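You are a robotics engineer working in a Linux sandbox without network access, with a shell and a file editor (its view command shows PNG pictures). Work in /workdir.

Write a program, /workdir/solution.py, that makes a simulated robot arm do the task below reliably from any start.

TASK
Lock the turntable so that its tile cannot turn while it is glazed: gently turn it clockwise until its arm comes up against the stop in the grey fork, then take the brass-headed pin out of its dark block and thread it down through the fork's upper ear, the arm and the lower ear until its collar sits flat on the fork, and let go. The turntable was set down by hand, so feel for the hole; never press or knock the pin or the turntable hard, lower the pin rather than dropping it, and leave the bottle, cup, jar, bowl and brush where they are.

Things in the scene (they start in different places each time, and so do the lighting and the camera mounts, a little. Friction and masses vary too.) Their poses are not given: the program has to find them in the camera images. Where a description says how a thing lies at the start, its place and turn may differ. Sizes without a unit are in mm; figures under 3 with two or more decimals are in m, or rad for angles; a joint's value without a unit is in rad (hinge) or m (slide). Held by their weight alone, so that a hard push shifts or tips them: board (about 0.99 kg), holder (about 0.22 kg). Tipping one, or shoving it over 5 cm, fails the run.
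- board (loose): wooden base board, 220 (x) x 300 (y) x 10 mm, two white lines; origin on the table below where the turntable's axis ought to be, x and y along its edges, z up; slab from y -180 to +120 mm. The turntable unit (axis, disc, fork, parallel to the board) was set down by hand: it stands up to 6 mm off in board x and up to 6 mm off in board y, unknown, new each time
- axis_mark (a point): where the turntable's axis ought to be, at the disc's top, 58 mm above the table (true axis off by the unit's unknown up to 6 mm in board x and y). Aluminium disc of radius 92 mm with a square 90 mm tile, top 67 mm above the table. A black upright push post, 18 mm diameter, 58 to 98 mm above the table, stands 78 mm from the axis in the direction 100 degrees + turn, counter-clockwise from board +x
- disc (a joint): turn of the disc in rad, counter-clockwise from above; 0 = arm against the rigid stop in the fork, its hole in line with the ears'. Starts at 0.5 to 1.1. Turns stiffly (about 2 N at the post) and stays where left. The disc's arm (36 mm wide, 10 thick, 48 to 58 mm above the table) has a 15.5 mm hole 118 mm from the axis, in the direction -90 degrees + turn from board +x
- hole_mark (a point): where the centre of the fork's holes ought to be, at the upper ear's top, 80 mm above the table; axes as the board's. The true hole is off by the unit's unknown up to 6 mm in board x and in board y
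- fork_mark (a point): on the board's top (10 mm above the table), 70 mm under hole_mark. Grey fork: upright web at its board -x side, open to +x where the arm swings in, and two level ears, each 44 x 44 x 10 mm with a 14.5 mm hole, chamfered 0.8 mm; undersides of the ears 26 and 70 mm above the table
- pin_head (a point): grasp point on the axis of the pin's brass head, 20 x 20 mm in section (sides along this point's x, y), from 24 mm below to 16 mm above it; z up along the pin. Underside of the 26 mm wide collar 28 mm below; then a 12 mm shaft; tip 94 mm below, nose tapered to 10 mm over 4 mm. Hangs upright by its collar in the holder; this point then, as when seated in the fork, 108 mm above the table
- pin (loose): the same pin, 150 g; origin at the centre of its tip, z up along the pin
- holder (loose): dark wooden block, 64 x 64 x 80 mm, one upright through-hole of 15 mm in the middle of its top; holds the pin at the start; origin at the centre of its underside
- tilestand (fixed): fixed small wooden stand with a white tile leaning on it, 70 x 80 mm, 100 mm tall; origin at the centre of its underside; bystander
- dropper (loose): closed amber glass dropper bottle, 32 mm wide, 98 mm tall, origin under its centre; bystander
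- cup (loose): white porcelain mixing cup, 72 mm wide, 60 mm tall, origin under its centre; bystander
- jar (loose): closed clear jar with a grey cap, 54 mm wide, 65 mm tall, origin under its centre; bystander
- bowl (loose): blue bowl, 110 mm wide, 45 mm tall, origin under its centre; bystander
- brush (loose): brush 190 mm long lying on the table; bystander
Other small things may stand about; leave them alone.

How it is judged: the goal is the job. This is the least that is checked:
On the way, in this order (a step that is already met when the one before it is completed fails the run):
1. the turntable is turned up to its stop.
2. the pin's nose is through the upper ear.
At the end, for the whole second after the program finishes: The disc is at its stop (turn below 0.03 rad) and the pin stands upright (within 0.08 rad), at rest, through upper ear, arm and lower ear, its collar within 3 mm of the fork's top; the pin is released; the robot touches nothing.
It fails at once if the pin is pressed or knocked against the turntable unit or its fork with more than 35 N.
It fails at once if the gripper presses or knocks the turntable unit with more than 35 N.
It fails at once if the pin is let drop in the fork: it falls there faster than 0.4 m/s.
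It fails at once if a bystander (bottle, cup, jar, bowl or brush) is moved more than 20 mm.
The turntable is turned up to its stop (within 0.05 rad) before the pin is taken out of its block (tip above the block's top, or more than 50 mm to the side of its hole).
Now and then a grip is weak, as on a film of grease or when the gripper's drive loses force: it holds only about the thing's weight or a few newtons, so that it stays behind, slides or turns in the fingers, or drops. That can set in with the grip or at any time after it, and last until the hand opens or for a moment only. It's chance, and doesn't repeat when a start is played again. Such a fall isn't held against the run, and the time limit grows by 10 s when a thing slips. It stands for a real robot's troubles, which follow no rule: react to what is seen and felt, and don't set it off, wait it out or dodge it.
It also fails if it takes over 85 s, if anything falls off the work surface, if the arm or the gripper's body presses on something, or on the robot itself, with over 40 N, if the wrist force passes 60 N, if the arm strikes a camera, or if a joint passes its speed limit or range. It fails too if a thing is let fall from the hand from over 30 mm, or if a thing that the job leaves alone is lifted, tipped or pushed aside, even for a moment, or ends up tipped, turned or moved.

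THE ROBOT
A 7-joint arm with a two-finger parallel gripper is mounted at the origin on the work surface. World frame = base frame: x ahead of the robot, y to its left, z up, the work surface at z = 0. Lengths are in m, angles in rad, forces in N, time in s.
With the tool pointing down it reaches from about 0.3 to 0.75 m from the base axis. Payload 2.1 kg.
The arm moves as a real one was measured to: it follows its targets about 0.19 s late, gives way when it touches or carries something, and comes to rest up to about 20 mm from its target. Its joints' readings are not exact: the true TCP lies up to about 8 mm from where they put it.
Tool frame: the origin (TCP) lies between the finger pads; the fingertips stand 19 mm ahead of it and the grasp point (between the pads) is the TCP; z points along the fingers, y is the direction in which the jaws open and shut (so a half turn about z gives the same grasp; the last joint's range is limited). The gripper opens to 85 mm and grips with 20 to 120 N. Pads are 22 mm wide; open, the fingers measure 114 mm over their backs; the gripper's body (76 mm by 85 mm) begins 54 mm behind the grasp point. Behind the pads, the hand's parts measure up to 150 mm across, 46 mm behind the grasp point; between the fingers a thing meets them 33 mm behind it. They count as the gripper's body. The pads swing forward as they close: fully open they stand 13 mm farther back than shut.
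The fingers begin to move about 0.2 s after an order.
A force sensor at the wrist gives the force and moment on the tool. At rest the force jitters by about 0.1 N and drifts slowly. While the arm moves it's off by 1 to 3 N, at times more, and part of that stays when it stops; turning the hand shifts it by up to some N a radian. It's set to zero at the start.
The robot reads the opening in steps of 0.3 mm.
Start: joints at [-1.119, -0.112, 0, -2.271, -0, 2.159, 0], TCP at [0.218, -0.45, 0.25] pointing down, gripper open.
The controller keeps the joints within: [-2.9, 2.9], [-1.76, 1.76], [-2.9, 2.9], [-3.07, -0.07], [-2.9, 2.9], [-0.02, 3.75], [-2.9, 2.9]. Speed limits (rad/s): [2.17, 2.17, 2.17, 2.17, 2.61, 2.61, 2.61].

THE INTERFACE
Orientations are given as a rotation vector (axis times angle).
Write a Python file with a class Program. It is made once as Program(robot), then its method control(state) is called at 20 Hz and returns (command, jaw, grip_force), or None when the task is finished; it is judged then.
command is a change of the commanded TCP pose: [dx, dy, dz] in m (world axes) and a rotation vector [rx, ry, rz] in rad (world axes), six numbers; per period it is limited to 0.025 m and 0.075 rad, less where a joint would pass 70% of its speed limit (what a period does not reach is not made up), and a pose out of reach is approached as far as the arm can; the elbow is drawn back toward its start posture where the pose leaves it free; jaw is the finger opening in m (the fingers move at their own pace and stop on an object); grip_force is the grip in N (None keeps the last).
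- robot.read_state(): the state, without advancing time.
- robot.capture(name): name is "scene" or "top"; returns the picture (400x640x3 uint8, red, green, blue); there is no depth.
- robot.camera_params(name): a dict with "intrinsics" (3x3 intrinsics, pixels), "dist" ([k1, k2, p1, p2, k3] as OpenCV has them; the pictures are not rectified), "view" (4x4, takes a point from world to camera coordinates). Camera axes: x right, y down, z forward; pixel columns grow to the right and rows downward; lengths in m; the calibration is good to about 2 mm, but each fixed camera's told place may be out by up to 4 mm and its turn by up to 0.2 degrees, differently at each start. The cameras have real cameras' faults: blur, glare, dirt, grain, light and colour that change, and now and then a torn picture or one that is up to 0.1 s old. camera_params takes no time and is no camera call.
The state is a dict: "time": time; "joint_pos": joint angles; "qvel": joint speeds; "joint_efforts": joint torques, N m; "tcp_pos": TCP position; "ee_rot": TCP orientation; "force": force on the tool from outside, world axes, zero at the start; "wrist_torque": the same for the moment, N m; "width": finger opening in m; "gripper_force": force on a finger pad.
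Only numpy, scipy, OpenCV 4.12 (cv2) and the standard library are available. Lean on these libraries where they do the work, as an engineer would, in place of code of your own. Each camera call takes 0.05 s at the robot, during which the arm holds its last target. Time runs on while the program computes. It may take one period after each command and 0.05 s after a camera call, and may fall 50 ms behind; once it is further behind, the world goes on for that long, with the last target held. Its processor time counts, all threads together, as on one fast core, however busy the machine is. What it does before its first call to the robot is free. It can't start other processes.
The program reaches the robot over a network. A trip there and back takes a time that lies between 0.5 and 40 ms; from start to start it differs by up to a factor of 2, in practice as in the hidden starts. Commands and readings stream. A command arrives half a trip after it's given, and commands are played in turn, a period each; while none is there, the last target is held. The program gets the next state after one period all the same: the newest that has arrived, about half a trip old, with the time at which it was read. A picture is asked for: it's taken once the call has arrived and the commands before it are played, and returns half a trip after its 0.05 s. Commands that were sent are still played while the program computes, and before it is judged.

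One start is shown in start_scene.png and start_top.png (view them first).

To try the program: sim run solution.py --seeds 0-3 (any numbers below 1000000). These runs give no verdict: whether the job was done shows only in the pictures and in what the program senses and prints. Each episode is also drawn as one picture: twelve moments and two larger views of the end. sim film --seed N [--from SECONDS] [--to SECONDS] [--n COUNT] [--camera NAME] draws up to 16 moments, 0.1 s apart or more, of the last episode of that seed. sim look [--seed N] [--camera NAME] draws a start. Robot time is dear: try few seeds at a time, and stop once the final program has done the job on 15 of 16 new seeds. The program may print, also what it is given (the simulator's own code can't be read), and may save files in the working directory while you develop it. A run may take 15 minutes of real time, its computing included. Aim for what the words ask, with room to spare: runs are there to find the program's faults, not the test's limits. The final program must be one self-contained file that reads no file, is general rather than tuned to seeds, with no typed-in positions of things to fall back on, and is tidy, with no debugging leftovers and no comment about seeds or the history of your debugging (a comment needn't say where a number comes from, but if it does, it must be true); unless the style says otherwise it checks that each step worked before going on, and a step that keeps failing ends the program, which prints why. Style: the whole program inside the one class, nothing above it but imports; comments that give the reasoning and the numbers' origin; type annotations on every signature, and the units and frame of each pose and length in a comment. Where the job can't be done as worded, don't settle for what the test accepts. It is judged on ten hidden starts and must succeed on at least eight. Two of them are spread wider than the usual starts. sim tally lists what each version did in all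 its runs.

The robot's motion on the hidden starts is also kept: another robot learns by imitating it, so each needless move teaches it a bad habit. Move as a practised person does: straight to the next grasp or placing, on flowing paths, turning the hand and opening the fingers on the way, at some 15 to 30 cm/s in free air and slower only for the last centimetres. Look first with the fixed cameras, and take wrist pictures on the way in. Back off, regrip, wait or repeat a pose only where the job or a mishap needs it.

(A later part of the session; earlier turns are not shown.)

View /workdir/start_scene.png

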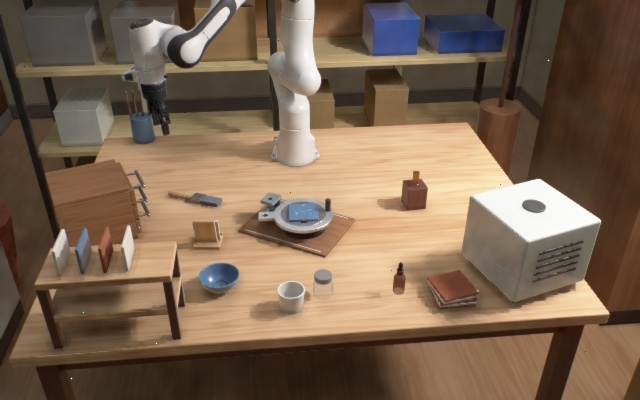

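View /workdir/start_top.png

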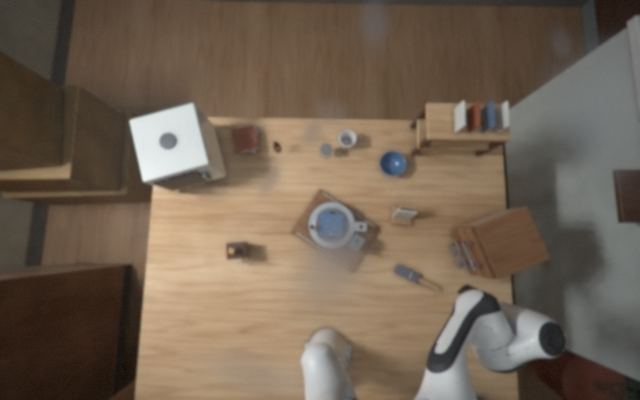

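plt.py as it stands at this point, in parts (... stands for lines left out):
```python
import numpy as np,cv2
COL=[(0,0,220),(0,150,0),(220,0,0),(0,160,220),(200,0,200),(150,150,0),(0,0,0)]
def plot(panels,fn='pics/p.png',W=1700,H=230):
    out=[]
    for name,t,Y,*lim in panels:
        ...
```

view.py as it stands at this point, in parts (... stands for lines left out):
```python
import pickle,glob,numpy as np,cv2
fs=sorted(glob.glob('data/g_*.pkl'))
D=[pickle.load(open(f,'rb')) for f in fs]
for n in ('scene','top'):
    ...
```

```bash
cd /workdir; cat > solution.py <<'E'
from collections.abc import Callable, Generator, Iterator

import cv2
import numpy as np
from scipy import ndimage
from scipy.spatial.transform import Rotation


class Program:
    """Turn the turntable to its stop, then lock it with the pin.

    Units are m, rad, N and s; only the solids of the shape models are typed in mm.
    Two frames are used, both with the world's axes:
      scene frame  where the scene camera, as calibrated, puts a thing of known height;
      arm frame    where the joint readings put the TCP.
    They differ by up to 2 cm, and the pin's nose finds the hole only within 3 mm. So the
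    difference is estimated as the work goes on, from pictures of the fingers and the pin
    and from touch. Each step is a generator that yields one command per period.
    """

    Steps = Iterator[np.ndarray]
    Checked = Generator[np.ndarray, None, bool]  # a step that tells whether it worked
    Solid = tuple[str, np.ndarray, np.ndarray]  # "box" or "rod", low and high corner (m, its part's frame)
    Frame = tuple[np.ndarray, np.ndarray]  # a part's rotation matrix and origin (m, scene frame)

    DT = 0.05  # s, one period
    UP = np.array([0.0, 0.0, 1.0])
    TRIES = 4  # of any one step

    # From the task's description (m; heights are above the table).
    POST_RADIUS, POST_ORBIT, POST_BEARING = 0.009, 0.078, np.radians(100)
    HOLE_ORBIT, FORK_TOP = 0.118, 0.080
    HOLDER_TOP, SHAFT = 0.080, 0.066

    PUSH_HEIGHT = 0.096  # m, TCP: the fingertips cover the post's upper half and clear the disc by 2 cm
    GRASP_HEIGHT = 0.111  # m, TCP: 3 mm above the grasp point, so the fingertips clear the collar by 8 mm
    CARRY_HEIGHT = 0.130  # m, pin's tip: clears post and tile stand (0.1 m) even if the pin slides 3 cm
    AIM_GAP = 0.030  # m, tip above the fork: from here up the camera sees it clear of the grey ear
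    OPENING = 0.046  # m, leaves 13 mm on each side of the post or the pin's head
    GRIP = 60.0  # N
    SPEED, TURN_SPEED = 0.27, 1.2  # m/s and rad/s in free air

    # The arm's geometry (modified DH rows a, d, alpha); it reproduces the TCP readings.
    LINKS = ((0, 0.333, 0), (0, 0, -np.pi / 2), (0, 0.316, np.pi / 2), (0.0825, 0, np.pi / 2),
             (-0.0825, 0.384, -np.pi / 2), (0, 0, np.pi / 2), (0.088, 0, np.pi / 2))
    TCP_REACH, FLANGE_REACH = 0.2614, 0.1  # m, along the last joint's axis
    # Springs and dry friction of a model that reproduces recorded moves; only their ratios matter.
    JOINT_SPRING = np.diag([40.0, 30, 50, 25, 35, 25, 10])
    FLANGE_SPRING = np.diag([217.0, 217, 217, 4.3, 4.3, 4.3])
    FRICTION = np.array([0.6, 0.72, 0.48, 0.63, 0.56, 0.58, 0.23])
    LAG = 0.18  # s by which the arm is expected to trail the plan

    def __init__(self, robot: object) -> None:
        self.robot = robot
        self.cameras = {name: robot.camera_params(name) for name in ("scene", "top")}
        self.state = robot.read_state()
        self.pos = np.array(self.state["tcp_pos"])  # planned TCP position, arm frame
        self.rot = Rotation.from_rotvec(self.state["ee_rot"])  # planned TCP orientation
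        self.sent = (self.pos, self.rot)  # the pose that the commands so far add up to
        self.trail = [(self.state["time"] - self.DT, self.pos, self.rot)]  # the plan's recent past
        self.strokes: list[list[np.ndarray]] = []  # moves under way, as changes of pose per period
        self.trim, self.boost = np.zeros(6), np.zeros(6)  # the servo's integral and friction terms
        self.forces = [np.zeros(3)]  # wrist force of each period, world axes
        self.jaw = self.state["width"]
        self.job = self.work()

    def control(self, state: dict) -> tuple[np.ndarray, float, float] | None:
        self.state = state
        self.forces.append(np.array(state["force"]))
        try:
            command = next(self.job, None)
        except RuntimeError as reason:
            print(f"Giving up: {reason}.")
            return None
        return None if command is None else (command, self.jaw, self.GRIP)

    # ------------------------------------------------------------------ the job

    def work(self) -> Steps:
        self.survey()
        for _ in range(self.TRIES):
            if (yield from self.turn_disc()) and (yield from self.reach_pin()):
                break
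        else:
            raise RuntimeError("the disc does not stay at its stop")
        for _ in range(self.TRIES):
            if (yield from self.grasp_pin()) and (yield from self.thread_pin()):
                yield from self.let_go()
            if self.pin_is_seated():
                print("The turntable is locked.")
                return
            yield from self.find_pin_again()
        raise RuntimeError("the pin keeps slipping from the fingers")

    def turn_disc(self) -> Checked:
        """Straddle the post and push it round with one pad until the stop is felt.

        The post is not gripped: that would force the arm's path errors on the loose board.
        """
        stop = self.unit[2] + self.POST_BEARING  # the post's bearing from the axis, from world +x
        bearing = stop + self.unit[3]
        self.jaw = self.OPENING
        # Tool x is radial, so the pads face along the post's circle.
        grips = [self.downward(bearing), self.downward(bearing + np.pi)]
        rot = min(grips, key=self.wrist_twist)
        yield from self.travel(self.to_arm(self.post(bearing)), rot, 0.165, rise=0.7, sink=1.2, overlap=0.55)
        self.sight_fingers()
        self.steer(self.to_arm(self.post(bearing)), 0.5)
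        if not (yield from self.lower()):
            return False

        lead = self.OPENING / 2 - self.POST_RADIUS  # m by which the TCP runs ahead of the post
        speed, pushes, places = 0.0, [], []
        while True:
            left = (bearing - stop) * self.POST_ORBIT + lead  # m of arc to the expected stop
            ahead = np.array([np.sin(bearing), -np.cos(bearing), 0.0])
            outward = np.cross(self.UP, ahead)
            pushes.append(-self.forces[-1] @ ahead)
            places.append(self.state["tcp_pos"])
            if left < 0.012 and len(pushes) > 8:
                # Measured against the recent drag, since turning the hand shifts the sensor's zero.
                extra = np.mean(pushes[-2:]) - np.median(pushes[-24:-4])
                stalled = (places[-1] - places[-4]) @ ahead < 0.0008
                if extra > 3.5 or (extra > 1.8 and stalled):
                    break
            if left < -0.025:
                yield from self.leave_post(ahead)
                self.refit_unit(self.look("scene"))
                return self.unit[3] < 0.04
            speed = min(speed + 0.012, 0.075, max(0.015, 3.0 * (left - 0.003)))
            turn = -speed * self.DT / self.POST_ORBIT
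            # Yield to any radial pull of the post on the pad.
            give = 0.003 * self.DT * self.beyond(self.forces[-1] @ outward, 0.7, 4.0) * outward
            shift = self.post(bearing + turn) - self.post(bearing) + give
            yield self.tick(np.r_[shift, 0, 0, turn if bearing > stop else 0])
            bearing += turn

        # The pad now lies on a post whose place is known: this fixes the frames' difference
        # roughly along the scene camera's line of sight, where pictures cannot.
        normal = self.tool()[:, 1] * np.sign(self.tool()[:, 1] @ ahead)
        centre = self.state["tcp_pos"] - normal * (self.state["width"] / 2 - self.POST_RADIUS)
        post = self.post(stop)
        self.fuse_offset(normal[None] @ self.offset_basis(post), [normal @ (centre - self.to_arm(post))], [[0.0015 ** 2]])
        yield from self.leave_post(ahead)
        return True

    def leave_post(self, ahead: np.ndarray) -> Steps:
        """Take the load off the pad, which pushes along `ahead`, so that it rises without rubbing."""
        self.trim[:2] = 0
        self.steer(self.state["tcp_pos"] - 0.005 * ahead, 0.25)
        yield from self.wait(0.2)

    def reach_pin(self) -> Checked:
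        """Bring the open fingers round the pin's head; false if the disc is seen off its stop."""
        head = np.r_[self.holder[:2], self.GRASP_HEIGHT]
        # Of the head's two pairs of faces take the one that puts the jaws across the camera's view.
        view = self.bearing(self.eye("scene") - head)
        yaw = view + self.wrap(self.head_yaw - view, np.pi / 2)
        self.jaw = self.OPENING
        yield from self.travel(self.to_arm(head), self.downward(yaw), 0.178, rise=0.5, sink=1.4, overlap=0.45)
        picture = self.sight_fingers()
        self.steer(self.to_arm(head), 0.5)
        yield self.tick()
        # The hand has left the turntable: check the turn, and whether the push shifted the board.
        self.refit_unit(picture)
        return self.unit[3] < 0.04

    def grasp_pin(self) -> Checked:
        """Close on the head, note where the tip lies from the TCP, and check the grip."""
        if not (yield from self.lower()):
            return False
        for _ in range(10):
            if np.linalg.norm((self.pos - self.state["tcp_pos"])[:2]) < 0.0015:
                break
            yield self.tick()
        if not (yield from self.close()):
            return False
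        # The jaws draw the pin to their middle; along the pads and in height it stays where it hung.
        tip = self.to_arm(np.r_[self.holder[:2], self.HOLDER_TOP - self.SHAFT]) - self.state["tcp_pos"]
        self.hold(tip * [1, 1, 1] @ self.tool() * [1, 0, 1], 0.002)
        return True

    def close(self) -> Checked:
        """Shut the fingers until they rest; true if they press on something of the head's size."""
        self.jaw = 0.0
        widths = []
        for _ in range(25):
            yield self.tick()
            widths.append(self.state["width"])
            if self.state["gripper_force"] > 0.4 * self.GRIP and np.ptp(widths[-3:]) < 0.0004:
                return self.holding()
        return False

    def holding(self) -> bool:
        """Without the 20 mm head between them the fingers shut."""
        return self.state["width"] > 0.015

    def hold(self, tip: np.ndarray, doubt: float) -> None:
        """Start the estimate of the pin's tip (m, tool frame), good to about `doubt` (m)."""
        self.tip, self.tip_cov = tip, np.eye(3) * doubt ** 2

    def thread_pin(self) -> Checked:
        """Carry the pin to the fork and feel it home; false if it is lost on the way."""
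        yield from self.travel(self.over_hole(self.AIM_GAP), self.rot, self.CARRY_HEIGHT + self.tip[2],
                               rise=0.95, sink=0.8, overlap=0.8, loaded=True)
        for _ in range(self.TRIES):
            yield from self.wait(0.25)  # the arm trails the plan
            if not self.holding():
                return False
            self.sight_tip()
            if (yield from self.find_hole()) and (yield from self.slide_home()):
                return True
            if not self.holding():
                return False
            # Out again for a new look, as the pin may have shifted in the fingers.
            self.tip_cov = self.tip_cov + np.eye(3) * 0.002 ** 2
            self.steer(np.r_[self.state["tcp_pos"][:2], self.over_hole(self.AIM_GAP)[2]], 1.2)
            yield from self.wait()
        raise RuntimeError("the pin does not go through the fork")

    def over_hole(self, gap: float) -> np.ndarray:
        """TCP position (arm frame) that puts the pin's tip `gap` m above the upper ear's hole."""
        return self.to_arm(self.hole()) + gap * self.UP - self.rot.apply(self.tip)

    def depth(self) -> float:
        """How far the pin's tip is below the fork's top, in m."""
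        return self.over_hole(0.0)[2] - self.state["tcp_pos"][2]

    def press(self, force: np.ndarray, wanted: float, speed: float) -> float:
        """This period's change of height (m): sink at `speed` when free, settle on `wanted` N in contact."""
        spare = wanted - force[2]
        return -self.DT * max(min(speed * spare / wanted * 1.5, speed), 0.003 * spare, -0.02) \
            if spare < 0 else -self.DT * min(speed * spare / wanted * 1.5, speed)

    def find_hole(self) -> Checked:
        """Lower the nose into the upper ear; if it lands beside the hole, slide it there with a light touch."""
        self.zero = np.mean(self.forces[-4:], axis=0)  # sensor's zero with the pin hanging free
        self.steer(np.r_[self.over_hole(0.0)[:2], self.pos[2]], 0.45)
        speed, free = 0.0, []
        while self.depth() < 0.010:
            force = self.forces[-1] - self.zero
            if not self.holding():
                return False
            if force[2] > (3.0 if self.depth() < -0.008 else 1.6):
                return (yield from self.search())
            if self.depth() < -0.005:
                free.append(self.forces[-1])
                self.zero = np.mean(free[-10:], axis=0) if len(free) > 4 else self.zero
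            gap = self.pos[2] - self.over_hole(0.0)[2]
            speed = min(speed + 0.012, 0.055, max(0.018, 3.0 * gap))
            yield self.tick(np.r_[self.give_way(force) * (self.depth() > 0.002), -speed * self.DT, 0, 0, 0])
        return True

    def search(self) -> Checked:
        """Slide the nose over the ear: first to where the hole now seems to be, then in a spiral."""
        # The touch gives the tip's height, and with it the camera's line of sight gives its place.
        self.fuse_tip(self.UP[None], [self.depth()], [[0.0004 ** 2]])
        centre, level, angle = self.over_hole(0.0)[:2], self.state["tcp_pos"][2], 0.0
        pitch = 0.003  # m per turn; the nose drops in within 2.25 mm of the hole's axis
        for _ in range(160):
            force = self.forces[-1] - self.zero
            height = self.state["tcp_pos"][2]
            if not self.holding():
                return False
            if force[2] > 1.2:
                level = min(level, height + 0.001)  # sinking under load is the pin sliding in the fingers
            if height < level - 0.003:
                return True
            radius = pitch * angle / (2 * np.pi)
            towards = centre + radius * np.array([np.cos(angle), np.sin(angle)]) - self.pos[:2]
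            distance = np.linalg.norm(towards)
            # Where the support vanishes the nose is over the hole: stay and let it sink.
            pace = 0.010 * self.DT if force[2] > 0.7 else 0.0
            if distance < 0.0005 and np.linalg.norm(self.pos[:2] - self.state["tcp_pos"][:2]) < 0.003:
                angle += pace / max(radius, 0.0012)
            shift = towards * min(1.0, pace / max(distance, 1e-9))
            yield self.tick(np.r_[shift, self.press(force, 2.5, 0.010), 0, 0, 0])
        return False

    def slide_home(self) -> Checked:
        """Lower the pin, yielding sideways, until its collar bears on the fork."""
        speed, blocked = 0.018, 0
        while self.holding() and blocked < 50 and self.depth() < self.SHAFT + 0.025:
            force = self.forces[-1] - self.zero
            # The last edge that could stop the nose is the lower ear's, 44 mm down; after it comes the collar.
            if force[2] > 3.0 and self.depth() > 0.056 and np.mean(self.forces[-3:], axis=0)[2] - self.zero[2] > 3.0:
                return True
            left = self.pos[2] - self.over_hole(-self.SHAFT)[2]
            speed = min(speed + 0.008, 0.05, max(0.015, 3.0 * left))
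            shift = self.give_way(force)
            if force[2] > 3.0:  # on the rim of a lower hole: circle within the upper one's play
                blocked += 1
                shift = shift + 0.0004 * np.array([np.cos(blocked / 4), np.sin(blocked / 4)]) * (blocked > 8)
                speed = 0.015
            yield self.tick(np.r_[shift, self.press(force, 6.0, speed), 0, 0, 0])
        return False

    def give_way(self, force: np.ndarray) -> np.ndarray:
        """This period's sideways shift (m, world x and y) that eases a sideways force (N) on the pin."""
        return 0.003 * self.DT * self.beyond(force[:2], 0.6, 4.0)

    def let_go(self) -> Steps:
        """Open the fingers and draw them back until they are clear of the head."""
        self.steer(self.state["tcp_pos"], 0.2)
        self.jaw = self.OPENING
        for _ in range(20):
            yield self.tick()
            if self.state["width"] > 0.030:
                break
        self.stroke(-0.07 * self.rot.apply(self.UP), 0.9)
        yield from self.wait(1.0)

    def find_pin_again(self) -> Steps:
        self.strokes = []
        self.jaw = self.OPENING
        yield from self.wait(1.0)
        raise RuntimeError("the pin is lost")

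    # ------------------------------------------------------------------ moving

    def tick(self, change: np.ndarray | float = 0.0) -> np.ndarray:
        """Advance the plan by its strokes and `change` (m, rad; world axes); return the command that follows it.

        Dry friction stalls each joint short of its target, about 5 mm at the TCP. So the target is
        set ahead by the spring stretch that overcomes it, and a mild PI loop removes the rest.
        """
        state = self.state
        change = change + sum((stroke.pop(0) for stroke in self.strokes), np.zeros(6))
        self.strokes = [stroke for stroke in self.strokes if stroke]
        self.pos, self.rot = self.pos + change[:3], Rotation.from_rotvec(change[3:]) * self.rot
        self.trail = self.trail[-7:] + [(state["time"], self.pos, self.rot)]
        undo = Rotation.from_rotvec(state["ee_rot"]).inv()
        errors = np.array([np.r_[pos - state["tcp_pos"], (rot * undo).as_rotvec()] for _, pos, rot in self.trail])
        times = [time for time, _, _ in self.trail]
        error = np.array([np.interp(state["time"] - self.LAG, times, column) for column in errors.T])
        velocity = change / self.DT

        # At speed the error is lag rather than stall, and must not wind up the integral.
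        limit = np.repeat([0.003, 0.015], 3)
        self.trim += 1.3 * self.DT * np.clip(error, -limit, limit) / (1 + (np.linalg.norm(velocity[:3]) / 0.05) ** 2)
        at_tcp, at_flange = self.jacobians(state["joint_pos"])
        spring = self.JOINT_SPRING + at_flange.T @ self.FLANGE_SPRING @ at_flange
        sense = np.tanh(np.linalg.pinv(at_tcp) @ (velocity + 3.5 * error) / 0.03)
        self.boost += 0.36 * (0.85 * at_tcp @ np.linalg.solve(spring, self.FRICTION * sense) - self.boost)
        ahead = 0.3 * error + self.trim + 0.035 * velocity + self.boost

        pos, rot = self.pos + ahead[:3], Rotation.from_rotvec(ahead[3:]) * self.rot
        command = np.r_[pos - self.sent[0], (rot * self.sent[1].inv()).as_rotvec()]
        self.sent = (pos, rot)
        return command

    def joint_axes(self, joints: np.ndarray) -> tuple[np.ndarray, np.ndarray]:
        """Directions and origins (m) of the seven joints' axes, arm frame."""
        frame, axes, origins = np.eye(4), [], []
        for (a, d, alpha), angle in zip(self.LINKS, joints):
            c, s, ca, sa = np.cos(angle), np.sin(angle), np.cos(alpha), np.sin(alpha)
            frame = frame @ [[c, -s, 0, a], [s * ca, c * ca, -sa, -d * sa], [s * sa, c * sa, ca, d * ca], [0, 0, 0, 1]]
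            axes.append(frame[:3, 2])
            origins.append(frame[:3, 3])
        return np.array(axes), np.array(origins)

    def jacobians(self, joints: np.ndarray) -> list[np.ndarray]:
        """6x7 Jacobians (world axes) at the TCP and at the flange."""
        axes, origins = self.joint_axes(joints)
        return [np.vstack([np.cross(axes, origins[-1] + reach * axes[-1] - origins).T, axes.T])
                for reach in (self.TCP_REACH, self.FLANGE_REACH)]

    def stroke(self, change: np.ndarray, duration: float, delay: float = 0.0) -> None:
        """Queue a smooth move by `change` (m, then rad if given; world axes). Strokes that overlap blend."""
        count = max(round(duration / self.DT), 2)
        phase = (np.arange(count) + 0.5) / count
        ramp = min(0.5, 0.75 / duration)
        pace = np.sin(np.pi / 2 * np.minimum(np.minimum(phase, 1 - phase) / ramp, 1)) ** 2
        shares = np.r_[np.zeros(round(delay / self.DT)), pace / pace.sum()]
        self.strokes.append(list(np.outer(shares, np.r_[change, np.zeros(6 - len(change))])))

    def goal(self) -> np.ndarray:
        """Where the queued strokes end (TCP, arm frame)."""
        return self.pos + sum((np.sum(stroke, axis=0)[:3] for stroke in self.strokes), np.zeros(3))

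    def steer(self, goal: np.ndarray, duration: float) -> None:
        """Bend the move under way so that it ends at `goal` (TCP, arm frame)."""
        self.stroke(goal - self.goal(), duration)

    def wait(self, duration: float | None = None) -> Steps:
        """Follow the plan for `duration` s, or to the end of its strokes."""
        count = max(map(len, self.strokes), default=0) if duration is None else round(duration / self.DT)
        for _ in range(count):
            yield self.tick()

    def travel(self, goal: np.ndarray, rot: Rotation, height: float, rise: float, sink: float, overlap: float,
               loaded: bool = False) -> Steps:
        """Arch over to `goal` (TCP, arm frame) by way of `height` (m), turning the hand to `rot` meanwhile.

        The hand rises for `rise` s before it sets off, and sinks for `sink` s, of which `overlap` s
        fall within the crossing. Returns once the hand is above the goal, still on its way down,
        or, if `loaded`, as soon as the pin is lost.
        """
        start = self.goal()
        turn = self.turn_to(rot, goal)
        crossing = max(np.linalg.norm((goal - start)[:2]) / self.SPEED, np.linalg.norm(turn) / self.TURN_SPEED, 0.3) + 0.75
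        if start[2] < height - 0.01:
            self.stroke((height - start[2]) * self.UP, rise + 0.55)
        else:
            rise = 0.0
            self.stroke((height - start[2]) * self.UP, crossing)
        self.stroke(np.r_[(goal - start)[:2], 0, turn], crossing, rise)
        self.stroke((goal[2] - height) * self.UP, sink, rise + crossing - overlap)
        for _ in range(round((rise + crossing) / self.DT)):
            yield self.tick()
            if loaded and not self.holding():
                return

    def lower(self) -> Checked:
        """Finish the way down with the open hand; if it lands on something, go up again."""
        zero = np.mean(self.forces[-8:], axis=0)
        while self.strokes:
            yield self.tick()
            if np.mean(self.forces[-2:], axis=0)[2] - zero[2] > 7.0:
                self.strokes = []
                self.steer(self.state["tcp_pos"] + 0.06 * self.UP, 0.8)
                yield from self.wait()
                return False
        return True

    def turn_to(self, rot: Rotation, goal: np.ndarray) -> np.ndarray:
        """Rotation vector (world axes) from the planned orientation to `rot`."""
        return (rot * self.rot.inv()).as_rotvec()

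    def wrist_twist(self, rot: Rotation) -> float:
        """Size of the last joint's angle (rad) for a downward hand with orientation `rot` at the turntable."""
        return abs(self.wrap(self.bearing(self.unit) - self.bearing(rot.apply([1, 0, 0])) - 0.3, 2 * np.pi))

    def tool(self) -> np.ndarray:
        """The tool's axes as read, as columns in world axes."""
        return Rotation.from_rotvec(self.state["ee_rot"]).as_matrix()

    @staticmethod
    def downward(yaw: float) -> Rotation:
        """The hand pointing down, tool x at `yaw` rad from world +x."""
        return Rotation.from_euler("xz", [np.pi, yaw])

    @staticmethod
    def about_z(angle: float) -> np.ndarray:
        c, s = np.cos(angle), np.sin(angle)
        return np.array([[c, -s, 0], [s, c, 0], [0, 0, 1]])

    @staticmethod
    def bearing(vector: np.ndarray) -> float:
        return np.arctan2(vector[1], vector[0])

    @staticmethod
    def wrap(angle: float, period: float) -> float:
        return (angle + period / 2) % period - period / 2

    @staticmethod
    def beyond(value: np.ndarray, noise: float, most: float) -> np.ndarray:
        """The part of `value` that exceeds `noise`, limited to `most`."""
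        return np.clip(value - np.clip(value, -noise, noise), -most, most)

    # ------------------------------------------------------------------ scene frame against arm frame

    def offset_basis(self, point: np.ndarray) -> np.ndarray:
        """How self.offset adds up at `point`: the arm's radial, sideways and height errors, the camera's x and y."""
        return np.hstack([self.about_z(self.bearing(point)), np.eye(3)[:, :2]])

    def to_arm(self, point: np.ndarray) -> np.ndarray:
        """A point of the scene frame in the arm frame (m)."""
        return point + self.offset_basis(point) @ self.offset

    def to_scene(self, point: np.ndarray) -> np.ndarray:
        """A point of the arm frame in the scene frame (m)."""
        return point - self.offset_basis(point) @ self.offset

    @staticmethod
    def fuse(mean: np.ndarray, cov: np.ndarray, gauge: np.ndarray, surprise: np.ndarray,
             noise: np.ndarray) -> tuple[np.ndarray, np.ndarray]:
        """Kalman update with a measurement that reads `gauge` @ state and came out `surprise` above expectation."""
        gain = cov @ gauge.T @ np.linalg.inv(gauge @ cov @ gauge.T + noise)
        return mean + gain @ surprise, cov - gain @ gauge @ cov

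    def fuse_offset(self, gauge: np.ndarray, surprise: np.ndarray, noise: np.ndarray) -> None:
        self.offset, self.offset_cov = self.fuse(self.offset, self.offset_cov, gauge, surprise, noise)

    def fuse_tip(self, gauge: np.ndarray, surprise: np.ndarray, noise: np.ndarray) -> None:
        """`gauge` acts on the tip's position in world axes."""
        self.tip, self.tip_cov = self.fuse(self.tip, self.tip_cov, gauge @ self.tool(), surprise, noise)

    def snapshot(self) -> tuple[np.ndarray, Frame, np.ndarray]:
        """A scene picture, the tool's frame (scene frame) in it, and how far the TCP moved (m) during the call."""
        before = self.robot.read_state()
        picture = self.robot.capture("scene").astype(np.float32)
        self.state = self.robot.read_state()
        moved = self.state["tcp_pos"] - before["tcp_pos"]
        return picture, (self.tool(), self.to_scene(before["tcp_pos"] + 0.35 * moved)), moved

    def sight_fingers(self) -> np.ndarray:
        """Correct the frames' difference by where the open fingers show in a picture; return the picture."""
        picture, frame, moved = self.snapshot()
        half = self.state["width"] * 500  # mm from the middle to a pad
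        end = 19 - 13 * (half / 42.5) ** 2.3  # mm from the TCP to the fingertips, which swing back as they open
        fingers, linkage = [], []
        for side in (-1, 1):  # a pad and its narrower back, sized from pictures
            fingers += [self.box(-11, 11, *sorted([side * half, side * (half + 6.5)]), end - 40, end),
                        self.box(-7.5, 7.5, *sorted([side * (half + 6.5), side * (half + 13)]), end - 40, end - 6)]
            linkage += [self.box(-11, 11, *sorted([side * (half - 10), side * (half + 30)]), -70, end - 38)]
        shift, match = self.spot(picture, fingers, linkage, frame, (6, 8))
        self.offset_cov = self.offset_cov + np.diag([0.001, 0.001, 0.001, 0, 0]) ** 2  # errors change with posture
        if match > 0.8:
            slope = self.pixels_per_metre(frame[1])
            smear = 0.6 * slope @ moved  # the picture's age is not known exactly
            self.fuse_offset(-slope @ self.offset_basis(frame[1]), shift, 0.3 ** 2 * np.eye(2) + np.outer(smear, smear))
        return picture

    def sight_tip(self) -> None:
        """Correct the estimate of the pin's tip by where its shaft shows in a picture."""
        shaft = [self.rod(0, 0, 6, 4, 56), self.rod(0, 0, 5, 0, 4)]
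        for _ in range(3):  # a torn picture matches badly
            picture, (axes, tcp), moved = self.snapshot()
            tip = tcp + axes @ self.tip
            shift, match = self.spot(picture, shaft, [self.box(-10, 10, -30, 30, 46, 90)], (np.eye(3), tip), (5, 10))
            if match > 0.75:
                slope = self.pixels_per_metre(tip)
                if abs(shift[1]) > 1.5:  # more than the arm's errors explain: the pin slid along the fingers
                    upward = axes.T @ self.UP
                    self.tip_cov = self.tip_cov + 0.01 ** 2 * np.outer(upward, upward)
                smear = 0.6 * slope @ moved
                self.fuse_tip(slope, shift, np.diag([0.15, 0.25]) ** 2 + np.outer(smear, smear))
                return

    def pin_is_seated(self) -> bool:
        """Whether the pin's head shows where it stands when the collar lies on the fork."""
        head = [self.rod(0, 0, 10.5, 4, 43)]
        picture = self.look("scene")
        shift, match = self.spot(picture, head, [self.box(-30, 30, -30, 30, -10, 6)], (np.eye(3), self.hole()), (4, 6))
        return match > 0.5 and np.abs(shift).max() < 2.0

    # ------------------------------------------------------------------ finding the things

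    def survey(self) -> None:
        """Find turntable and holder with both fixed cameras."""
        for _ in range(self.TRIES):
            pictures = {name: self.look(name) for name in self.cameras}
            edges = {name: self.edge_tensor(picture) for name, picture in pictures.items()}
            unit = self.find_unit(pictures, edges)
            holder = unit and self.find_holder(pictures, edges, unit)
            if holder:
                break
        else:
            raise RuntimeError("the pin's holder is not seen" if unit else "the turntable is not seen")
        self.background = pictures["scene"]
        self.unit = unit["scene"]  # axis x, y (scene frame), board's yaw, disc's turn, axis' offset on the board
        self.holder = holder["scene"]  # x, y (scene frame), yaw
        self.head_yaw = self.find_head_yaw(self.background)
        # Spreads follow from the stated errors of joints and cameras; the scene camera looks along x
        # at a shallow angle, so the top camera's opinion counts most there.
        self.offset = np.zeros(5)
        self.offset_cov = np.diag([0.005, 0.003, 0.003, 0.007, 0.0035]) ** 2
        self.fuse_offset(np.eye(5)[3:], (unit["top"] - self.unit)[:2], 0.003 ** 2 * np.eye(2))

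    def look(self, name: str) -> np.ndarray:
        """The median of three pictures, which drops a torn one and some of the grain."""
        a, b, c = (self.robot.capture(name) for _ in range(3))
        return np.maximum(np.minimum(a, b), np.minimum(np.maximum(a, b), c)).astype(np.float32)

    def post(self, bearing: float) -> np.ndarray:
        """The point of the post (scene frame) at the TCP's height, with the post at `bearing` from the axis."""
        return np.r_[self.unit[:2], self.PUSH_HEIGHT] + self.about_z(bearing) @ [self.POST_ORBIT, 0, 0]

    def hole(self) -> np.ndarray:
        """The middle of the upper ear's hole, at its top (scene frame)."""
        return np.r_[self.unit[:2], self.FORK_TOP] + self.about_z(self.unit[2]) @ [0, -self.HOLE_ORBIT, 0]

    def unit_parts(self) -> list[list[Solid]]:
        """Board, fork and disc, each about the axis. The fork's web and the arm's end are sized from pictures."""
        post = 1000 * self.POST_ORBIT * np.array([np.cos(self.POST_BEARING), np.sin(self.POST_BEARING)])
        return [[self.box(-110, 110, -180, 120, 0, 10)],
                [self.box(-32, 22, -140, -96, 70, 80), self.rod(0, -118, 7.25, 80, 80), self.box(-32, 22, -140, -96, 26, 36)],
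                [self.box(-45, 45, -45, 45, 60, 67), self.box(-18, 18, -137, -85, 48, 58), self.rod(*post, 9, 58, 98),
                 self.rod(0, 0, 92, 48, 58), self.rod(0, -118, 7.75, 58, 58)]]

    def unit_frames(self, pose: np.ndarray) -> list[Frame]:
        """`pose` is laid out as self.unit."""
        axis, board = np.r_[pose[:2], 0], self.about_z(pose[2])
        return [(board, axis - board @ np.r_[pose[4:], 0]), (board, axis), (self.about_z(pose[2] + pose[3]), axis)]

    def upright_frame(self, pose: np.ndarray) -> list[Frame]:
        """`pose` is x, y (m, scene frame) and yaw of a thing that stands on the table."""
        return [(self.about_z(pose[2]), np.r_[pose[:2], 0])]

    def holder_parts(self) -> list[list[Solid]]:
        return [[self.box(-32, 32, -32, 32, 0, 80), self.rod(0, 0, 11, 84, 123)]]

    def plan_view(self, name: str, image: np.ndarray, height: float) -> np.ndarray:
        """`image` resampled on the table grid, lifted to `height` m."""
        return self.sample(image, self.project(name, self.table_grid() + height * self.UP))

    @staticmethod
    def table_grid() -> np.ndarray:
        """Points 4 mm apart (m, world frame) on the part of the table that the arm reaches."""
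        x, y = np.meshgrid(np.arange(0.2, 0.85, 0.004), np.arange(-0.62, 0.62, 0.004), indexing="ij")
        return np.stack([x, y, np.zeros_like(x)], axis=-1)

    def peaks(self, votes: np.ndarray, count: int) -> np.ndarray:
        """x, y (m) of the highest local maxima of `votes` on the table grid."""
        cells = np.flatnonzero((votes == ndimage.maximum_filter(votes, 11)) & (votes > 0))
        return self.table_grid().reshape(-1, 3)[cells[np.argsort(-votes.flat[cells])[:count]], :2]

    def find_unit(self, pictures: dict, edges: dict) -> dict | None:
        """The turntable's pose (as self.unit) according to each camera."""
        # The disc is a circle of 23 cells' radius at whose rim grey turns to wood.
        rows, columns = np.mgrid[-25:26, -25:26]
        radius = np.maximum(np.hypot(rows, columns), 1)
        rim = np.exp(-0.5 * (radius - 23) ** 2) / radius
        votes = {}
        for name, picture in pictures.items():
            colour = np.log(self.plan_view(name, picture, 0.058) + 8)
            down, across = np.gradient(cv2.GaussianBlur(colour[..., 0] - colour[..., 2], (0, 0), 1))
            size = np.hypot(down, across) + 0.02
            votes[name] = cv2.filter2D(down / size, -1, rim * rows) + cv2.filter2D(across / size, -1, rim * columns)

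        board, fork, disc = parts = self.unit_parts()
        angles = np.arange(210) * 2 * np.pi / 210
        turns = np.arange(7, 48)  # in steps of `angles`: the stated 0.5 to 1.1 rad, and 0.3 to spare
        spins = np.array([self.about_z(angle).T for angle in angles])
        for centre in self.peaks(votes["top"] + ndimage.maximum_filter(votes["scene"], (7, 5)), 3):
            # Centre the rim, then swing the fixed and the turning outlines about it.
            axes, scores = {}, np.zeros((2, len(angles)))
            for name in pictures:
                axes[name] = self.fit(name, edges[name], [[self.rod(0, 0, 92, 58, 58)]], self.upright_frame,
                                      np.r_[centre, 0], [0.01, 0.01, 1e-6])[0] * [1, 1, 0]
                for row, solids in enumerate((board + fork[:1], disc[:3])):
                    for kind, low, high in solids:
                        lid = (kind, low if kind == "rod" else np.r_[low[:2], high[2]], high)
                        points, tangents = self.outline(lid, self.eye(name), 0.007)
                        scores[row] += self.edge_score(edges[name], *self.in_image(name, points @ spins + axes[name], tangents @ spins))
            table = np.array([scores[0] + np.roll(scores[1], -turn) for turn in turns])
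            turn, yaw = np.unravel_index(table.argmax(), table.shape)
            fits = {name: self.fit(name, edges[name], parts, self.unit_frames,
                                   np.r_[axes[name][:2], self.wrap(angles[yaw], 2 * np.pi), angles[turns[turn]], 0, 0],
                                   [0.01, 0.01, 0.1, 0.1, 0.005, 0.005]) for name in pictures}
            if sum(score for _, score in fits.values()) > 0.55:  # true fits give about 0.85, false ones 0.3
                return {name: pose for name, (pose, _) in fits.items()}
        return None

    def refit_unit(self, picture: np.ndarray) -> None:
        """Update the turntable's pose after a push, and keep the picture as the fork's background."""
        edges = self.edge_tensor(picture)
        disc = self.unit_parts()[2][:3]
        points, tangents = map(np.vstack, zip(*(self.outline(solid, self.eye("scene"), 0.008) for solid in disc)))
        turns = np.arange(0, 1.3, 0.04)
        spins = np.array([self.about_z(self.unit[2] + turn).T for turn in turns])
        scores = self.edge_score(edges, *self.in_image("scene", points @ spins + np.r_[self.unit[:2], 0], tangents @ spins))
        guess = np.r_[self.unit[:3], turns[scores.argmax()], self.unit[4:]]
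        self.unit, _ = self.fit("scene", edges, self.unit_parts(), self.unit_frames, guess, [0.003, 0.003, 0.02, 0.1, 0.001, 0.001])
        u, v = np.round(self.project("scene", self.hole())).astype(int)
        self.background = self.background.copy()
        self.background[v - 55:v + 30, u - 30:u + 30] = picture[v - 55:v + 30, u - 30:u + 30]

    def find_holder(self, pictures: dict, edges: dict, unit: dict) -> dict | None:
        """The holder's x, y (m) and yaw according to each camera."""
        # Candidates: darker than the table at the block's height, yellower than around at the head's.
        dark, brass = [], []
        for name, picture in pictures.items():
            light = np.log(self.plan_view(name, picture, 0.05) + 8).mean(axis=2)
            table = cv2.medianBlur((40 * light).astype(np.uint8), 51) / 40
            dark.append(np.clip(table - cv2.blur(light, (13, 13)), 0, 0.6) + 0.03)
            colour = np.log(self.plan_view(name, picture, 0.112) + 8)
            yellow = colour[..., 1] - colour[..., 2]
            spot = cv2.GaussianBlur(yellow, (0, 0), 1.5) - cv2.blur(yellow, (15, 15))
            brass.append(ndimage.maximum_filter(np.clip(spot, 0, 0.2), 3) + 0.025)
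        votes = dark[0] * dark[1] * sum(brass)
        middle = (unit["scene"] + unit["top"])[:2] / 2
        votes[np.linalg.norm(self.table_grid()[..., :2] - middle, axis=-1) < 0.13] = 0
        best, best_score = None, 0.42  # true fits give 0.6 or more, false ones up to 0.3
        for place in self.peaks(votes, 8):
            # The cameras disagree about the holder as they do about the turntable.
            poses, score = self.fit_holder(edges, {name: place + unit[name][:2] - middle for name in pictures})
            if score > best_score:
                best, best_score = poses, score
            if score > 0.6:
                break
        return best

    def fit_holder(self, edges: dict, places: dict) -> tuple[dict, float]:
        """Fit the holder within 2 cm of `places` (x, y in m, by camera); returns the poses and their score."""
        parts = self.holder_parts()
        steps = np.arange(-0.018, 0.019, 0.003)
        shifts = np.stack(np.meshgrid(steps, steps, [0]), axis=-1).reshape(-1, 1, 3)
        yaws = np.arange(9) * np.pi / 18
        table = np.zeros((len(yaws), len(shifts)))
        for name, place in places.items():
            centre = np.r_[place, 0.06]
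            slides = self.project(name, centre + shifts) - self.project(name, centre)
            for row, yaw in enumerate(yaws):
                frames = self.upright_frame(np.r_[place, yaw])
                pixels, normals = self.draw(name, self.visible_edges(name, parts, frames, 0.008), frames)
                table[row] += self.edge_score(edges[name], pixels + slides, normals)
        yaw, shift = np.unravel_index(table.argmax(), table.shape)
        fits = {name: self.fit(name, edges[name], parts, self.upright_frame, np.r_[place + shifts[shift, 0, :2], yaws[yaw]],
                               [0.005, 0.005, 0.2], (1.5, 1, 1, 1)) for name, place in places.items()}
        return {name: pose for name, (pose, _) in fits.items()}, sum(score for _, score in fits.values())

    def find_head_yaw(self, picture: np.ndarray) -> float:
        """The yaw (rad, give or take quarter turns) of the pin's head in the holder.

        The head is only 7 to 9 pixels wide, too small for edges. So each yaw is drawn, its faces
        are given the colours that suit best, and the closest likeness wins.
        """
        foot = np.r_[self.holder[:2], 0]
        middle = self.project("scene", foot + 0.115 * self.UP)
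        corner = np.round(middle).astype(int) - 12
        pixels = np.stack(np.meshgrid(np.arange(24), np.arange(24)), axis=-1) + corner
        near = (np.abs(pixels - middle) < [7, 6]).all(axis=-1)
        nudges = np.stack(np.meshgrid(np.linspace(-0.5, 0.5, 5), [-0.5, 0, 0.5]), axis=-1).reshape(-1, 1, 2)
        seen = cv2.remap(picture, (pixels[near] + nudges).astype(np.float32), None, cv2.INTER_CUBIC)
        block = self.cover(self.holder_parts()[0][:1], (self.about_z(self.holder[2]), foot), corner, 24, 0.6)
        bevelled = [self.box(-9.8, 9.8, -8, 8, 84, 123.5), self.box(-8, 8, -9.8, 9.8, 84, 123.5)]
        lid, side = [self.box(-9, 9, -9, 9, 123.5, 123.5)], [self.box(9, 9, -9, 9, 84, 123)]
        yaws, misfits = self.bearing(self.eye("scene") - foot) - np.arange(12) * np.pi / 24, []
        for yaw in yaws:
            head, top, face = (self.cover(solids, (self.about_z(yaw), foot), corner, 24, 0.6) for solids in (bevelled, lid, side))
            shading = head * (pixels[..., 1] - middle[1]) / 6
            layers = np.stack([1 - head, (1 - head) * block, head, top, face, shading], axis=-1)[near]
            rest = seen - layers @ (np.linalg.pinv(layers, 1e-3) @ seen)
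            misfits.append(np.sqrt(np.abs(rest).mean(axis=2) + 1).mean(axis=1).min())  # the root spares glints
        return yaws[np.argmin(misfits)]

    # ------------------------------------------------------------------ shape models in pictures

    @staticmethod
    def box(x0: float, x1: float, y0: float, y1: float, z0: float, z1: float) -> Solid:
        """A box from its extents in mm."""
        return "box", np.array([x0, y0, z0]) / 1000, np.array([x1, y1, z1]) / 1000

    @staticmethod
    def rod(x: float, y: float, radius: float, z0: float, z1: float) -> Solid:
        """A cylinder along z, in mm."""
        return "rod", np.array([x - radius, y - radius, z0]) / 1000, np.array([x + radius, y + radius, z1]) / 1000

    def eye(self, name: str) -> np.ndarray:
        """A camera's position (m, world frame)."""
        view = self.cameras[name]["view"]
        return -view[:3, :3].T @ view[:3, 3]

    def project(self, name: str, points: np.ndarray) -> np.ndarray:
        """Pixels of points (m, world frame) in an array of any shape. The lenses distort only radially."""
        camera = self.cameras[name]
        view, matrix, (k1, k2, _, _, k3) = camera["view"], camera["intrinsics"], camera["dist"]
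        local = points @ view[:3, :3].T + view[:3, 3]
        flat = local[..., :2] / local[..., 2:]
        r2 = flat[..., :1] ** 2 + flat[..., 1:] ** 2
        return flat * (1 + r2 * (k1 + r2 * (k2 + r2 * k3))) * matrix.diagonal()[:2] + matrix[:2, 2]

    def pixels_per_metre(self, point: np.ndarray) -> np.ndarray:
        """2x3 derivative of the scene camera's projection at `point` (m, scene frame)."""
        return (self.project("scene", point + 0.001 * np.eye(3)) - self.project("scene", point)).T / 0.001

    @staticmethod
    def sample(image: np.ndarray, pixels: np.ndarray) -> np.ndarray:
        """Interpolate a three-channel image at pixels in an array of any shape."""
        grid = pixels.reshape(-1, pixels.shape[-2], 2).astype(np.float32)
        return cv2.remap(image, grid, None, cv2.INTER_LINEAR, borderMode=cv2.BORDER_REPLICATE).reshape(*pixels.shape[:-1], 3)

    @staticmethod
    def outline(solid: Solid, eye: np.ndarray, step: float) -> tuple[np.ndarray, np.ndarray]:
        """Points `step` m apart on a solid's edges, and their tangents; all, like `eye`, in the part's frame."""
        kind, low, high = solid
        middle, half = (low + high) / 2, (high - low) / 2
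        points, tangents = [], []
        if kind == "box":
            lines = [(middle + half * np.roll([0, a, b], axis), axis) for axis in range(3) for a in (-1, 1) for b in (-1, 1)]
        else:
            angles = np.linspace(0, 2 * np.pi, max(10, int(2 * np.pi * half[0] / step)), endpoint=False)
            spokes = np.c_[np.cos(angles), np.sin(angles), np.zeros_like(angles)]
            for height in {low[2], high[2]}:
                points.append(np.r_[middle[:2], height] + half[0] * spokes)
                tangents.append(spokes[:, [1, 0, 2]] * [-1, 1, 0])
            flank = (eye - middle)[[1, 0, 2]] * [1, -1, 0]
            lines = [(middle + side * half[0] * flank / np.linalg.norm(flank), 2) for side in (-1, 1)]
        for centre, axis in lines:
            count = int(2 * half[axis] / step)
            points.append(centre + np.outer((np.arange(count) - (count - 1) / 2) * step, np.eye(3)[axis]))
            tangents.append(np.tile(np.eye(3)[axis], (count, 1)))
        return np.vstack(points), np.vstack(tangents)

    @staticmethod
    def hides(solid: Solid, points: np.ndarray, eye: np.ndarray) -> np.ndarray:
        """Which points the solid hides from `eye` (m, the part's frame)."""
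        kind, low, high = solid
        low, high = low + 0.0002, high - 0.0002  # so that it does not hide its own visible edges
        if high[2] <= low[2]:
            return np.zeros(len(points), bool)
        rays = eye - points + 1e-9
        a, b = (low - points) / rays, (high - points) / rays
        enter, leave = np.minimum(a, b).max(axis=1), np.maximum(a, b).min(axis=1)
        if kind == "rod":
            start = points[:, :2] - (low + high)[:2] / 2
            square, mixed = (rays[:, :2] ** 2).sum(axis=1), (start * rays[:, :2]).sum(axis=1)
            root = np.sqrt(np.maximum(mixed ** 2 - square * ((start ** 2).sum(axis=1) - (high - low)[0] ** 2 / 4), 0))
            enter, leave = np.maximum(enter, (-mixed - root) / square), np.minimum(leave, (-mixed + root) / square)
        return leave > np.maximum(enter, 0)

    def visible_edges(self, name: str, parts: list[list[Solid]], frames: list[Frame], step: float) -> list[tuple]:
        """For each part, the edge points (m, its own frame) and tangents that the camera sees."""
        eye, visible = self.eye(name), []
        for part, (axes, origin) in zip(parts, frames):
            points, tangents = map(np.vstack, zip(*(self.outline(solid, (eye - origin) @ axes, step) for solid in part)))
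            seen = np.ones(len(points), bool)
            for other, (other_axes, other_origin) in zip(parts, frames):
                there = (points @ axes.T + origin - other_origin) @ other_axes
                for solid in other:
                    seen &= ~self.hides(solid, there, (eye - other_origin) @ other_axes)
            visible.append((points[seen], tangents[seen]))
        return visible

    def in_image(self, name: str, points: np.ndarray, tangents: np.ndarray) -> tuple[np.ndarray, np.ndarray]:
        """Pixels and unit normals of edge points (m, world frame)."""
        pixels = self.project(name, points)
        along = self.project(name, points + 0.001 * tangents) - pixels
        return pixels, along[..., ::-1] * [1, -1] / np.linalg.norm(along, axis=-1, keepdims=True)

    def draw(self, name: str, visible: list[tuple], frames: list[Frame]) -> tuple[np.ndarray, np.ndarray]:
        """Pixels and unit normals of the parts' edges, with the parts at `frames`."""
        placed = [(points @ axes.T + origin, tangents @ axes.T) for (points, tangents), (axes, origin) in zip(visible, frames)]
        return self.in_image(name, *map(np.vstack, zip(*placed)))

    @staticmethod
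    def edge_tensor(picture: np.ndarray) -> np.ndarray:
        """Products xx, xy, yy of the colour gradient, relative to the local brightness."""
        smooth = cv2.GaussianBlur(picture, (0, 0), 0.5)
        gx, gy = cv2.Scharr(smooth, -1, 1, 0, scale=1 / 32), cv2.Scharr(smooth, -1, 0, 1, scale=1 / 32)
        total = np.ones((1, 3), np.float32)
        light = (cv2.blur(cv2.transform(picture, total / 3), (25, 25)) + 10) ** 2
        return cv2.merge([cv2.transform(product, total) / light for product in (gx * gx, gx * gy, gy * gy)])

    def contrast(self, edges: np.ndarray, pixels: np.ndarray, normals: np.ndarray) -> tuple[np.ndarray, np.ndarray]:
        """The gradient's strength across and along the model's edges."""
        xx, xy, yy = np.moveaxis(self.sample(edges, pixels), -1, 0)
        across = xx * normals[..., 0] ** 2 + 2 * xy * normals[..., 0] * normals[..., 1] + yy * normals[..., 1] ** 2
        return np.sqrt(np.maximum(across, 0)), np.sqrt(np.maximum(xx + yy - across, 0))

    def edge_score(self, edges: np.ndarray, pixels: np.ndarray, normals: np.ndarray) -> np.ndarray:
        """About 0 for an outline laid on the picture at random, 1 if every point lies on a strong edge."""
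        across, along = self.contrast(edges, pixels, normals)
        return ((across - along) / (across + along + 0.05)).mean(axis=-1)

    def fit(self, name: str, edges: np.ndarray, parts: list[list[Solid]], frames: Callable, guess: np.ndarray,
            spread: list[float], reaches: tuple[float, ...] = (3, 2, 1.5, 1, 1)) -> tuple[np.ndarray, float]:
        """Pull a model's edges onto the picture's, from `guess`, good to `spread`; returns pose and score.

        Each round looks for the edge within about `reach` pixels of every point, then takes one
        least-squares step. `frames` turns a pose into the parts' frames.
        """
        pose, spread, offsets = guess, np.array(spread), np.arange(-5.0, 6.0)
        for count, reach in enumerate(reaches):
            if count in (0, 2):
                visible = self.visible_edges(name, parts, frames(pose), 0.004)
            pixels, normals = self.draw(name, visible, frames(pose))
            across, along = self.contrast(edges, pixels[:, None] + offsets[:, None] * normals[:, None], normals[:, None])
            before, here, after = across[:, :-2], across[:, 1:-1], across[:, 2:]
            gaps = offsets[1:-1] + np.clip(0.5 * (before - after) / np.minimum(before - 2 * here + after, -1e-6), -0.5, 0.5)
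            weights = ((here >= before) & (here > after)) * np.maximum(here - along[:, 1:-1], 0) / (here + 0.08)
            weights = weights * np.exp(-0.5 * (gaps / reach) ** 2)
            chosen = np.arange(len(pixels)), weights.argmax(axis=1)
            slopes = np.array([((self.draw(name, visible, frames(pose + 0.01 * nudge))[0] - pixels) * normals).sum(axis=1) / 0.01
                               for nudge in np.diag(spread)])
            pull = slopes * weights[chosen]
            pose = pose + spread * np.linalg.solve(pull @ slopes.T + np.eye(len(pose)), pull @ gaps[chosen] - (pose - guess) / spread)
        return pose, self.edge_score(edges, *self.draw(name, visible, frames(pose)))

    def cover(self, solids: list[Solid], frame: Frame, corner: np.ndarray, size: int, blur: float) -> np.ndarray:
        """The share of each pixel that the solids cover, in the scene picture's square of `size` at `corner`."""
        fine = 6
        canvas = np.zeros((size * fine, size * fine), np.uint8)
        for kind, low, high in solids:
            angles = np.arange(16) * np.pi / 8
            ring = np.c_[np.cos(angles), np.sin(angles)] if kind == "rod" else np.array([[-1, -1], [-1, 1], [1, 1], [1, -1]])
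            ring = (low + high)[:2] / 2 + ring * (high - low)[:2] / 2
            points = np.vstack([np.c_[ring, np.full(len(ring), height)] for height in (low[2], high[2])])
            pixels = (self.project("scene", points @ frame[0].T + frame[1]) - corner + 0.5) * fine - 0.5
            cv2.fillConvexPoly(canvas, cv2.convexHull(np.round(16 * pixels).astype(np.int32)), 255, shift=4)
        return cv2.GaussianBlur(cv2.resize(canvas, (size, size), interpolation=cv2.INTER_AREA) / np.float32(255), (0, 0), blur)

    def spot(self, picture: np.ndarray, solids: list[Solid], ignored: list[Solid], frame: Frame,
             reach: tuple[int, int]) -> tuple[np.ndarray, float]:
        """Find solids of one unknown colour before the known background, within `reach` pixels of `frame`.

        Returns their shift in pixels, and the share (0 to 1) of the picture's change there that they
        explain. Pixels on the `ignored` solids are left out.
        """
        corner = np.round(self.project("scene", frame[1])).astype(int) - 24
        share = self.cover(solids, frame, corner, 48, 0.85)
        window = ndimage.maximum_filter(share > 0.4, 7) & (self.cover(ignored, frame, corner, 48, 0.6) < 0.05)
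        pixels, share = np.argwhere(window)[:, ::-1] + 16, share[window]
        around = (share < 0.05).astype(np.float32)
        now, then = (cv2.GaussianBlur(self.sample(image, np.stack(np.meshgrid(*(corner[:, None] + np.arange(-16, 64))), axis=-1)),
                                      (0, 0), 0.6) for image in (picture, self.background))
        best = np.zeros(2)
        for step, (wide, high), method in ((1, reach, cv2.INTER_NEAREST), (0.2, (3, 3), cv2.INTER_CUBIC)):
            shifts = best + step * np.stack(np.meshgrid(np.arange(-wide, wide + 1), np.arange(-high, high + 1)), axis=-1).reshape(-1, 2)
            grid = (pixels + shifts[:, None]).astype(np.float32)
            seen, behind = (cv2.remap(image, grid, None, method) for image in (now, then))
            behind *= ((around @ seen + 1) / (around @ behind + 1))[:, None]  # light and shade have changed
            change = seen - behind
            rest = change + share[:, None] * behind
            misfit = np.einsum("spc,spc->s", rest, rest) - ((share @ rest) ** 2).sum(axis=1) / (share @ share)
            # The constant stands for grain, so that an empty patch does not count as explained.
            grain = 30.0 * len(share)
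            matches = 1 - (misfit + grain) / (np.einsum("spc,spc->s", change, change) + grain)
            best = shifts[matches.argmax()]
        return best, matches.max()
E
cat > hook.py <<'E'

Base = Program
class Program(Base):
    def __init__(s, robot):
        s.log=[]; s.pics=[]; s.ev=[]; s.raw=[]; s.tag=''
        class W:
            camera_params=robot.camera_params; read_state=robot.read_state
            def capture(_,n):
                a=robot.read_state(); im=robot.capture(n); s.raw.append((n,a,robot.read_state(),im)); return im
        np.set_printoptions(precision=1,suppress=True,linewidth=200)
        super().__init__(W())
    def say(s,*a): print('%.2f'%s.state['time'],*a)
    def control(s,st):
        r=super().control(st)
        if r is None:
            import pickle
            pickle.dump(dict(log=s.log,raw=s.raw,cams=s.cameras,ev=s.ev),open('/workdir/data/s_%d.pkl'%round(1e6*abs(s.cameras['top']['view'][0,3])),'wb')); print('id',round(1e6*abs(s.cameras['top']['view'][0,3])))
        else:
            if s.log and s.jaw==0 and s.log[-1][0]['gripper_force']>30 and st['gripper_force']<30: s.say('GRIP DIP',st['gripper_force'],st['width'])
            e=np.array([np.interp(st['time']-s.LAG,[t for t,_,_ in s.trail],c) for c in np.array([p-st['tcp_pos'] for _,p,_ in s.trail]).T])
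            s.log.append((st,s.pos,e,s.sent[0]-s.pos,r[0]))
        return r
    def survey(s):
        super().survey(); s.say('unit',np.round(s.unit[:4]*1e3),'holder',np.round(s.holder*1e3),'%.2f'%s.head_yaw,'off',s.offset*1e3)
    def spot(s,pic,solids,ign,frame,reach):
        r=super().spot(pic,solids,ign,frame,reach); s.say('  spot',r[0],'%.2f'%r[1]); s.ev.append(('spot',len(s.raw)-1,frame,r,s.offset.copy())); return r
    def fuse_offset(s,*a):
        super().fuse_offset(*a); s.say('  off',s.offset*1e3,'surprise',np.array(a[1])*(1e3 if len(a[1])==1 else 1)) if s.log else 0; s.ev.append(('off',a,s.state,s.offset.copy()))
    def fuse_tip(s,*a):
        t=s.tip; super().fuse_tip(*a); s.say('  tip',s.tip*1e3,'moved',s.rot.apply(s.tip-t)*1e3)
    def refit_unit(s,p):
        u=s.unit; super().refit_unit(p); s.say('  refit',(s.unit-u)[:3]*1e3,'turn %.3f'%s.unit[3])
    def hold(s,*a):
        super().hold(*a); s.say('hold',s.tip*1e3,'w %.1f gf %.0f'%(s.state['width']*1e3,s.state['gripper_force']))
    def search(s):
        s.say('TOUCH depth %.1f'%(s.depth()*1e3),'at',(s.state['tcp_pos']-s.over_hole(0))*1e3); r=yield from super().search(); s.say('search',r,(s.state['tcp_pos']-s.over_hole(0))*1e3); return r
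    def slide_home(s):
        n=len(s.forces); r=yield from super().slide_home(); s.say('home',r,(s.state['tcp_pos']-s.over_hole(-.066))*1e3,'Fmax',np.abs(np.array(s.forces[n-1:])-s.zero).max(0)); return r
E
cat > go.sh <<'E'
cat solution.py hook.py $2 > dev.py; sim run dev.py --seeds $1
E
cat > pr.py <<'E'
import pickle,glob,sys,numpy as np,cv2
from plt import plot
from vis import Vis
d=pickle.load(open('data/s_%s.pkl'%sys.argv[1],'rb'));L=d['log']
t0,t1=(float(sys.argv[2]),float(sys.argv[3])) if len(sys.argv)>2 else (0,99)
L=[l for l in L if t0<=l[0]['time']<=t1]
t=np.array([l[0]['time'] for l in L]);G=lambda k:np.array([l[0][k] for l in L]);p=G('tcp_pos')
plot([('z',t,p[:,2]*1e3),('speed',t,np.linalg.norm(np.gradient(p,t,axis=0),axis=1)),('e',t,[l[2][:3]*1e3 for l in L],(-8,8)),('xy',t,(p-p[-1])[:,:2]*1e3,(-10,10)),('F',t,G('force'),(-8,8)),('w gf',t,np.c_[G('width')*1e3,G('gripper_force')])],H=180,W=1500)
v=Vis();v.cams=d['cams'];T=[]
for e in d['ev']:
    if e[0]!='spot':continue
    _,a,b,im=d['raw'][e[1]];uv=v.project('scene',e[2][1]);c=np.round(uv).astype(int)-[25,35]
    a=cv2.resize(im[c[1]:c[1]+60,c[0]:c[0]+50,::-1],None,fx=6,fy=6,interpolation=cv2.INTER_CUBIC);cv2.putText(a,'%.1f %.2f'%(b['time'],e[3][1]),(4,20),0,.7,(0,255,0),2)
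    cv2.circle(a,tuple(np.round((uv+e[3][0]-c+.5)*6).astype(int)),2,(0,255,0),-1);T.append(a)
T+=[T[0]*0]*(-len(T)%5)
cv2.imwrite('pics/p.png',np.vstack([cv2.imread('pics/p.png')]+[np.hstack(T[i:i+5]) for i in range(0,len(T),5)]))
E
python3 - <<'E'
s=open('solution.py').read()
a=s.index("        return -self.DT * max(min(");b=s.index("    def find_hole")
s=s[:a]+"        return -self.DT * (min(1.5 * spare / wanted, 1) * speed if spare > 0 else max(0.003 * spare, -0.02))\n\n"+s[b:]
s=s.replace("tip * [1, 1, 1] @","tip @")
open('solution.py','w').write(s)
E
cat > off.py <<'E'
import pickle,glob,numpy as np,time,cv2
cv2.setNumThreads(1)
from solution import Program
np.set_printoptions(precision=3,suppress=True,linewidth=200)
class Rb:
    def __init__(s,cams,ims,st): s.c=cams;s.i=ims;s.st=st;s.k=0
    def camera_params(s,n):return s.c[n]
    def read_state(s):return s.st
    def capture(s,n): s.k+=1;return s.i[n][s.k%3]
class P(Program):
    def fit_holder(s,*a):
        r=super().fit_holder(*a);s.hs.append(round(r[1],2));return r
    def fit(s,n,e,parts,*a):
        r=super().fit(n,e,parts,*a)
        if len(parts)==3:s.us.append(round(r[1],2))
        return r
def robots():
    for f in sorted(glob.glob('data/g_*.pkl')):
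        d=pickle.load(open(f,'rb'));yield f[-9:],Rb({n:d[n+'_p'] for n in('scene','top')},d,d['state'])
    for f in sorted(glob.glob('data/s_*.pkl')):
        d=pickle.load(open(f,'rb'));yield f,Rb(d['cams'],{n:[r[3] for r in d['raw'] if r[0]==n][:3] for n in('scene','top')},d['raw'][0][1])
if __name__=='__main__':
  for f,r in robots():
    p=P(r);p.hs=[];p.us=[];t=time.time();p.survey();print(f,p.unit,p.holder,'%.2f'%(p.head_yaw%1.571),np.array(p.us),np.array(p.hs),'%.2f'%(time.time()-t))
E
OMP_NUM_THREADS=1 python3 off.py
```

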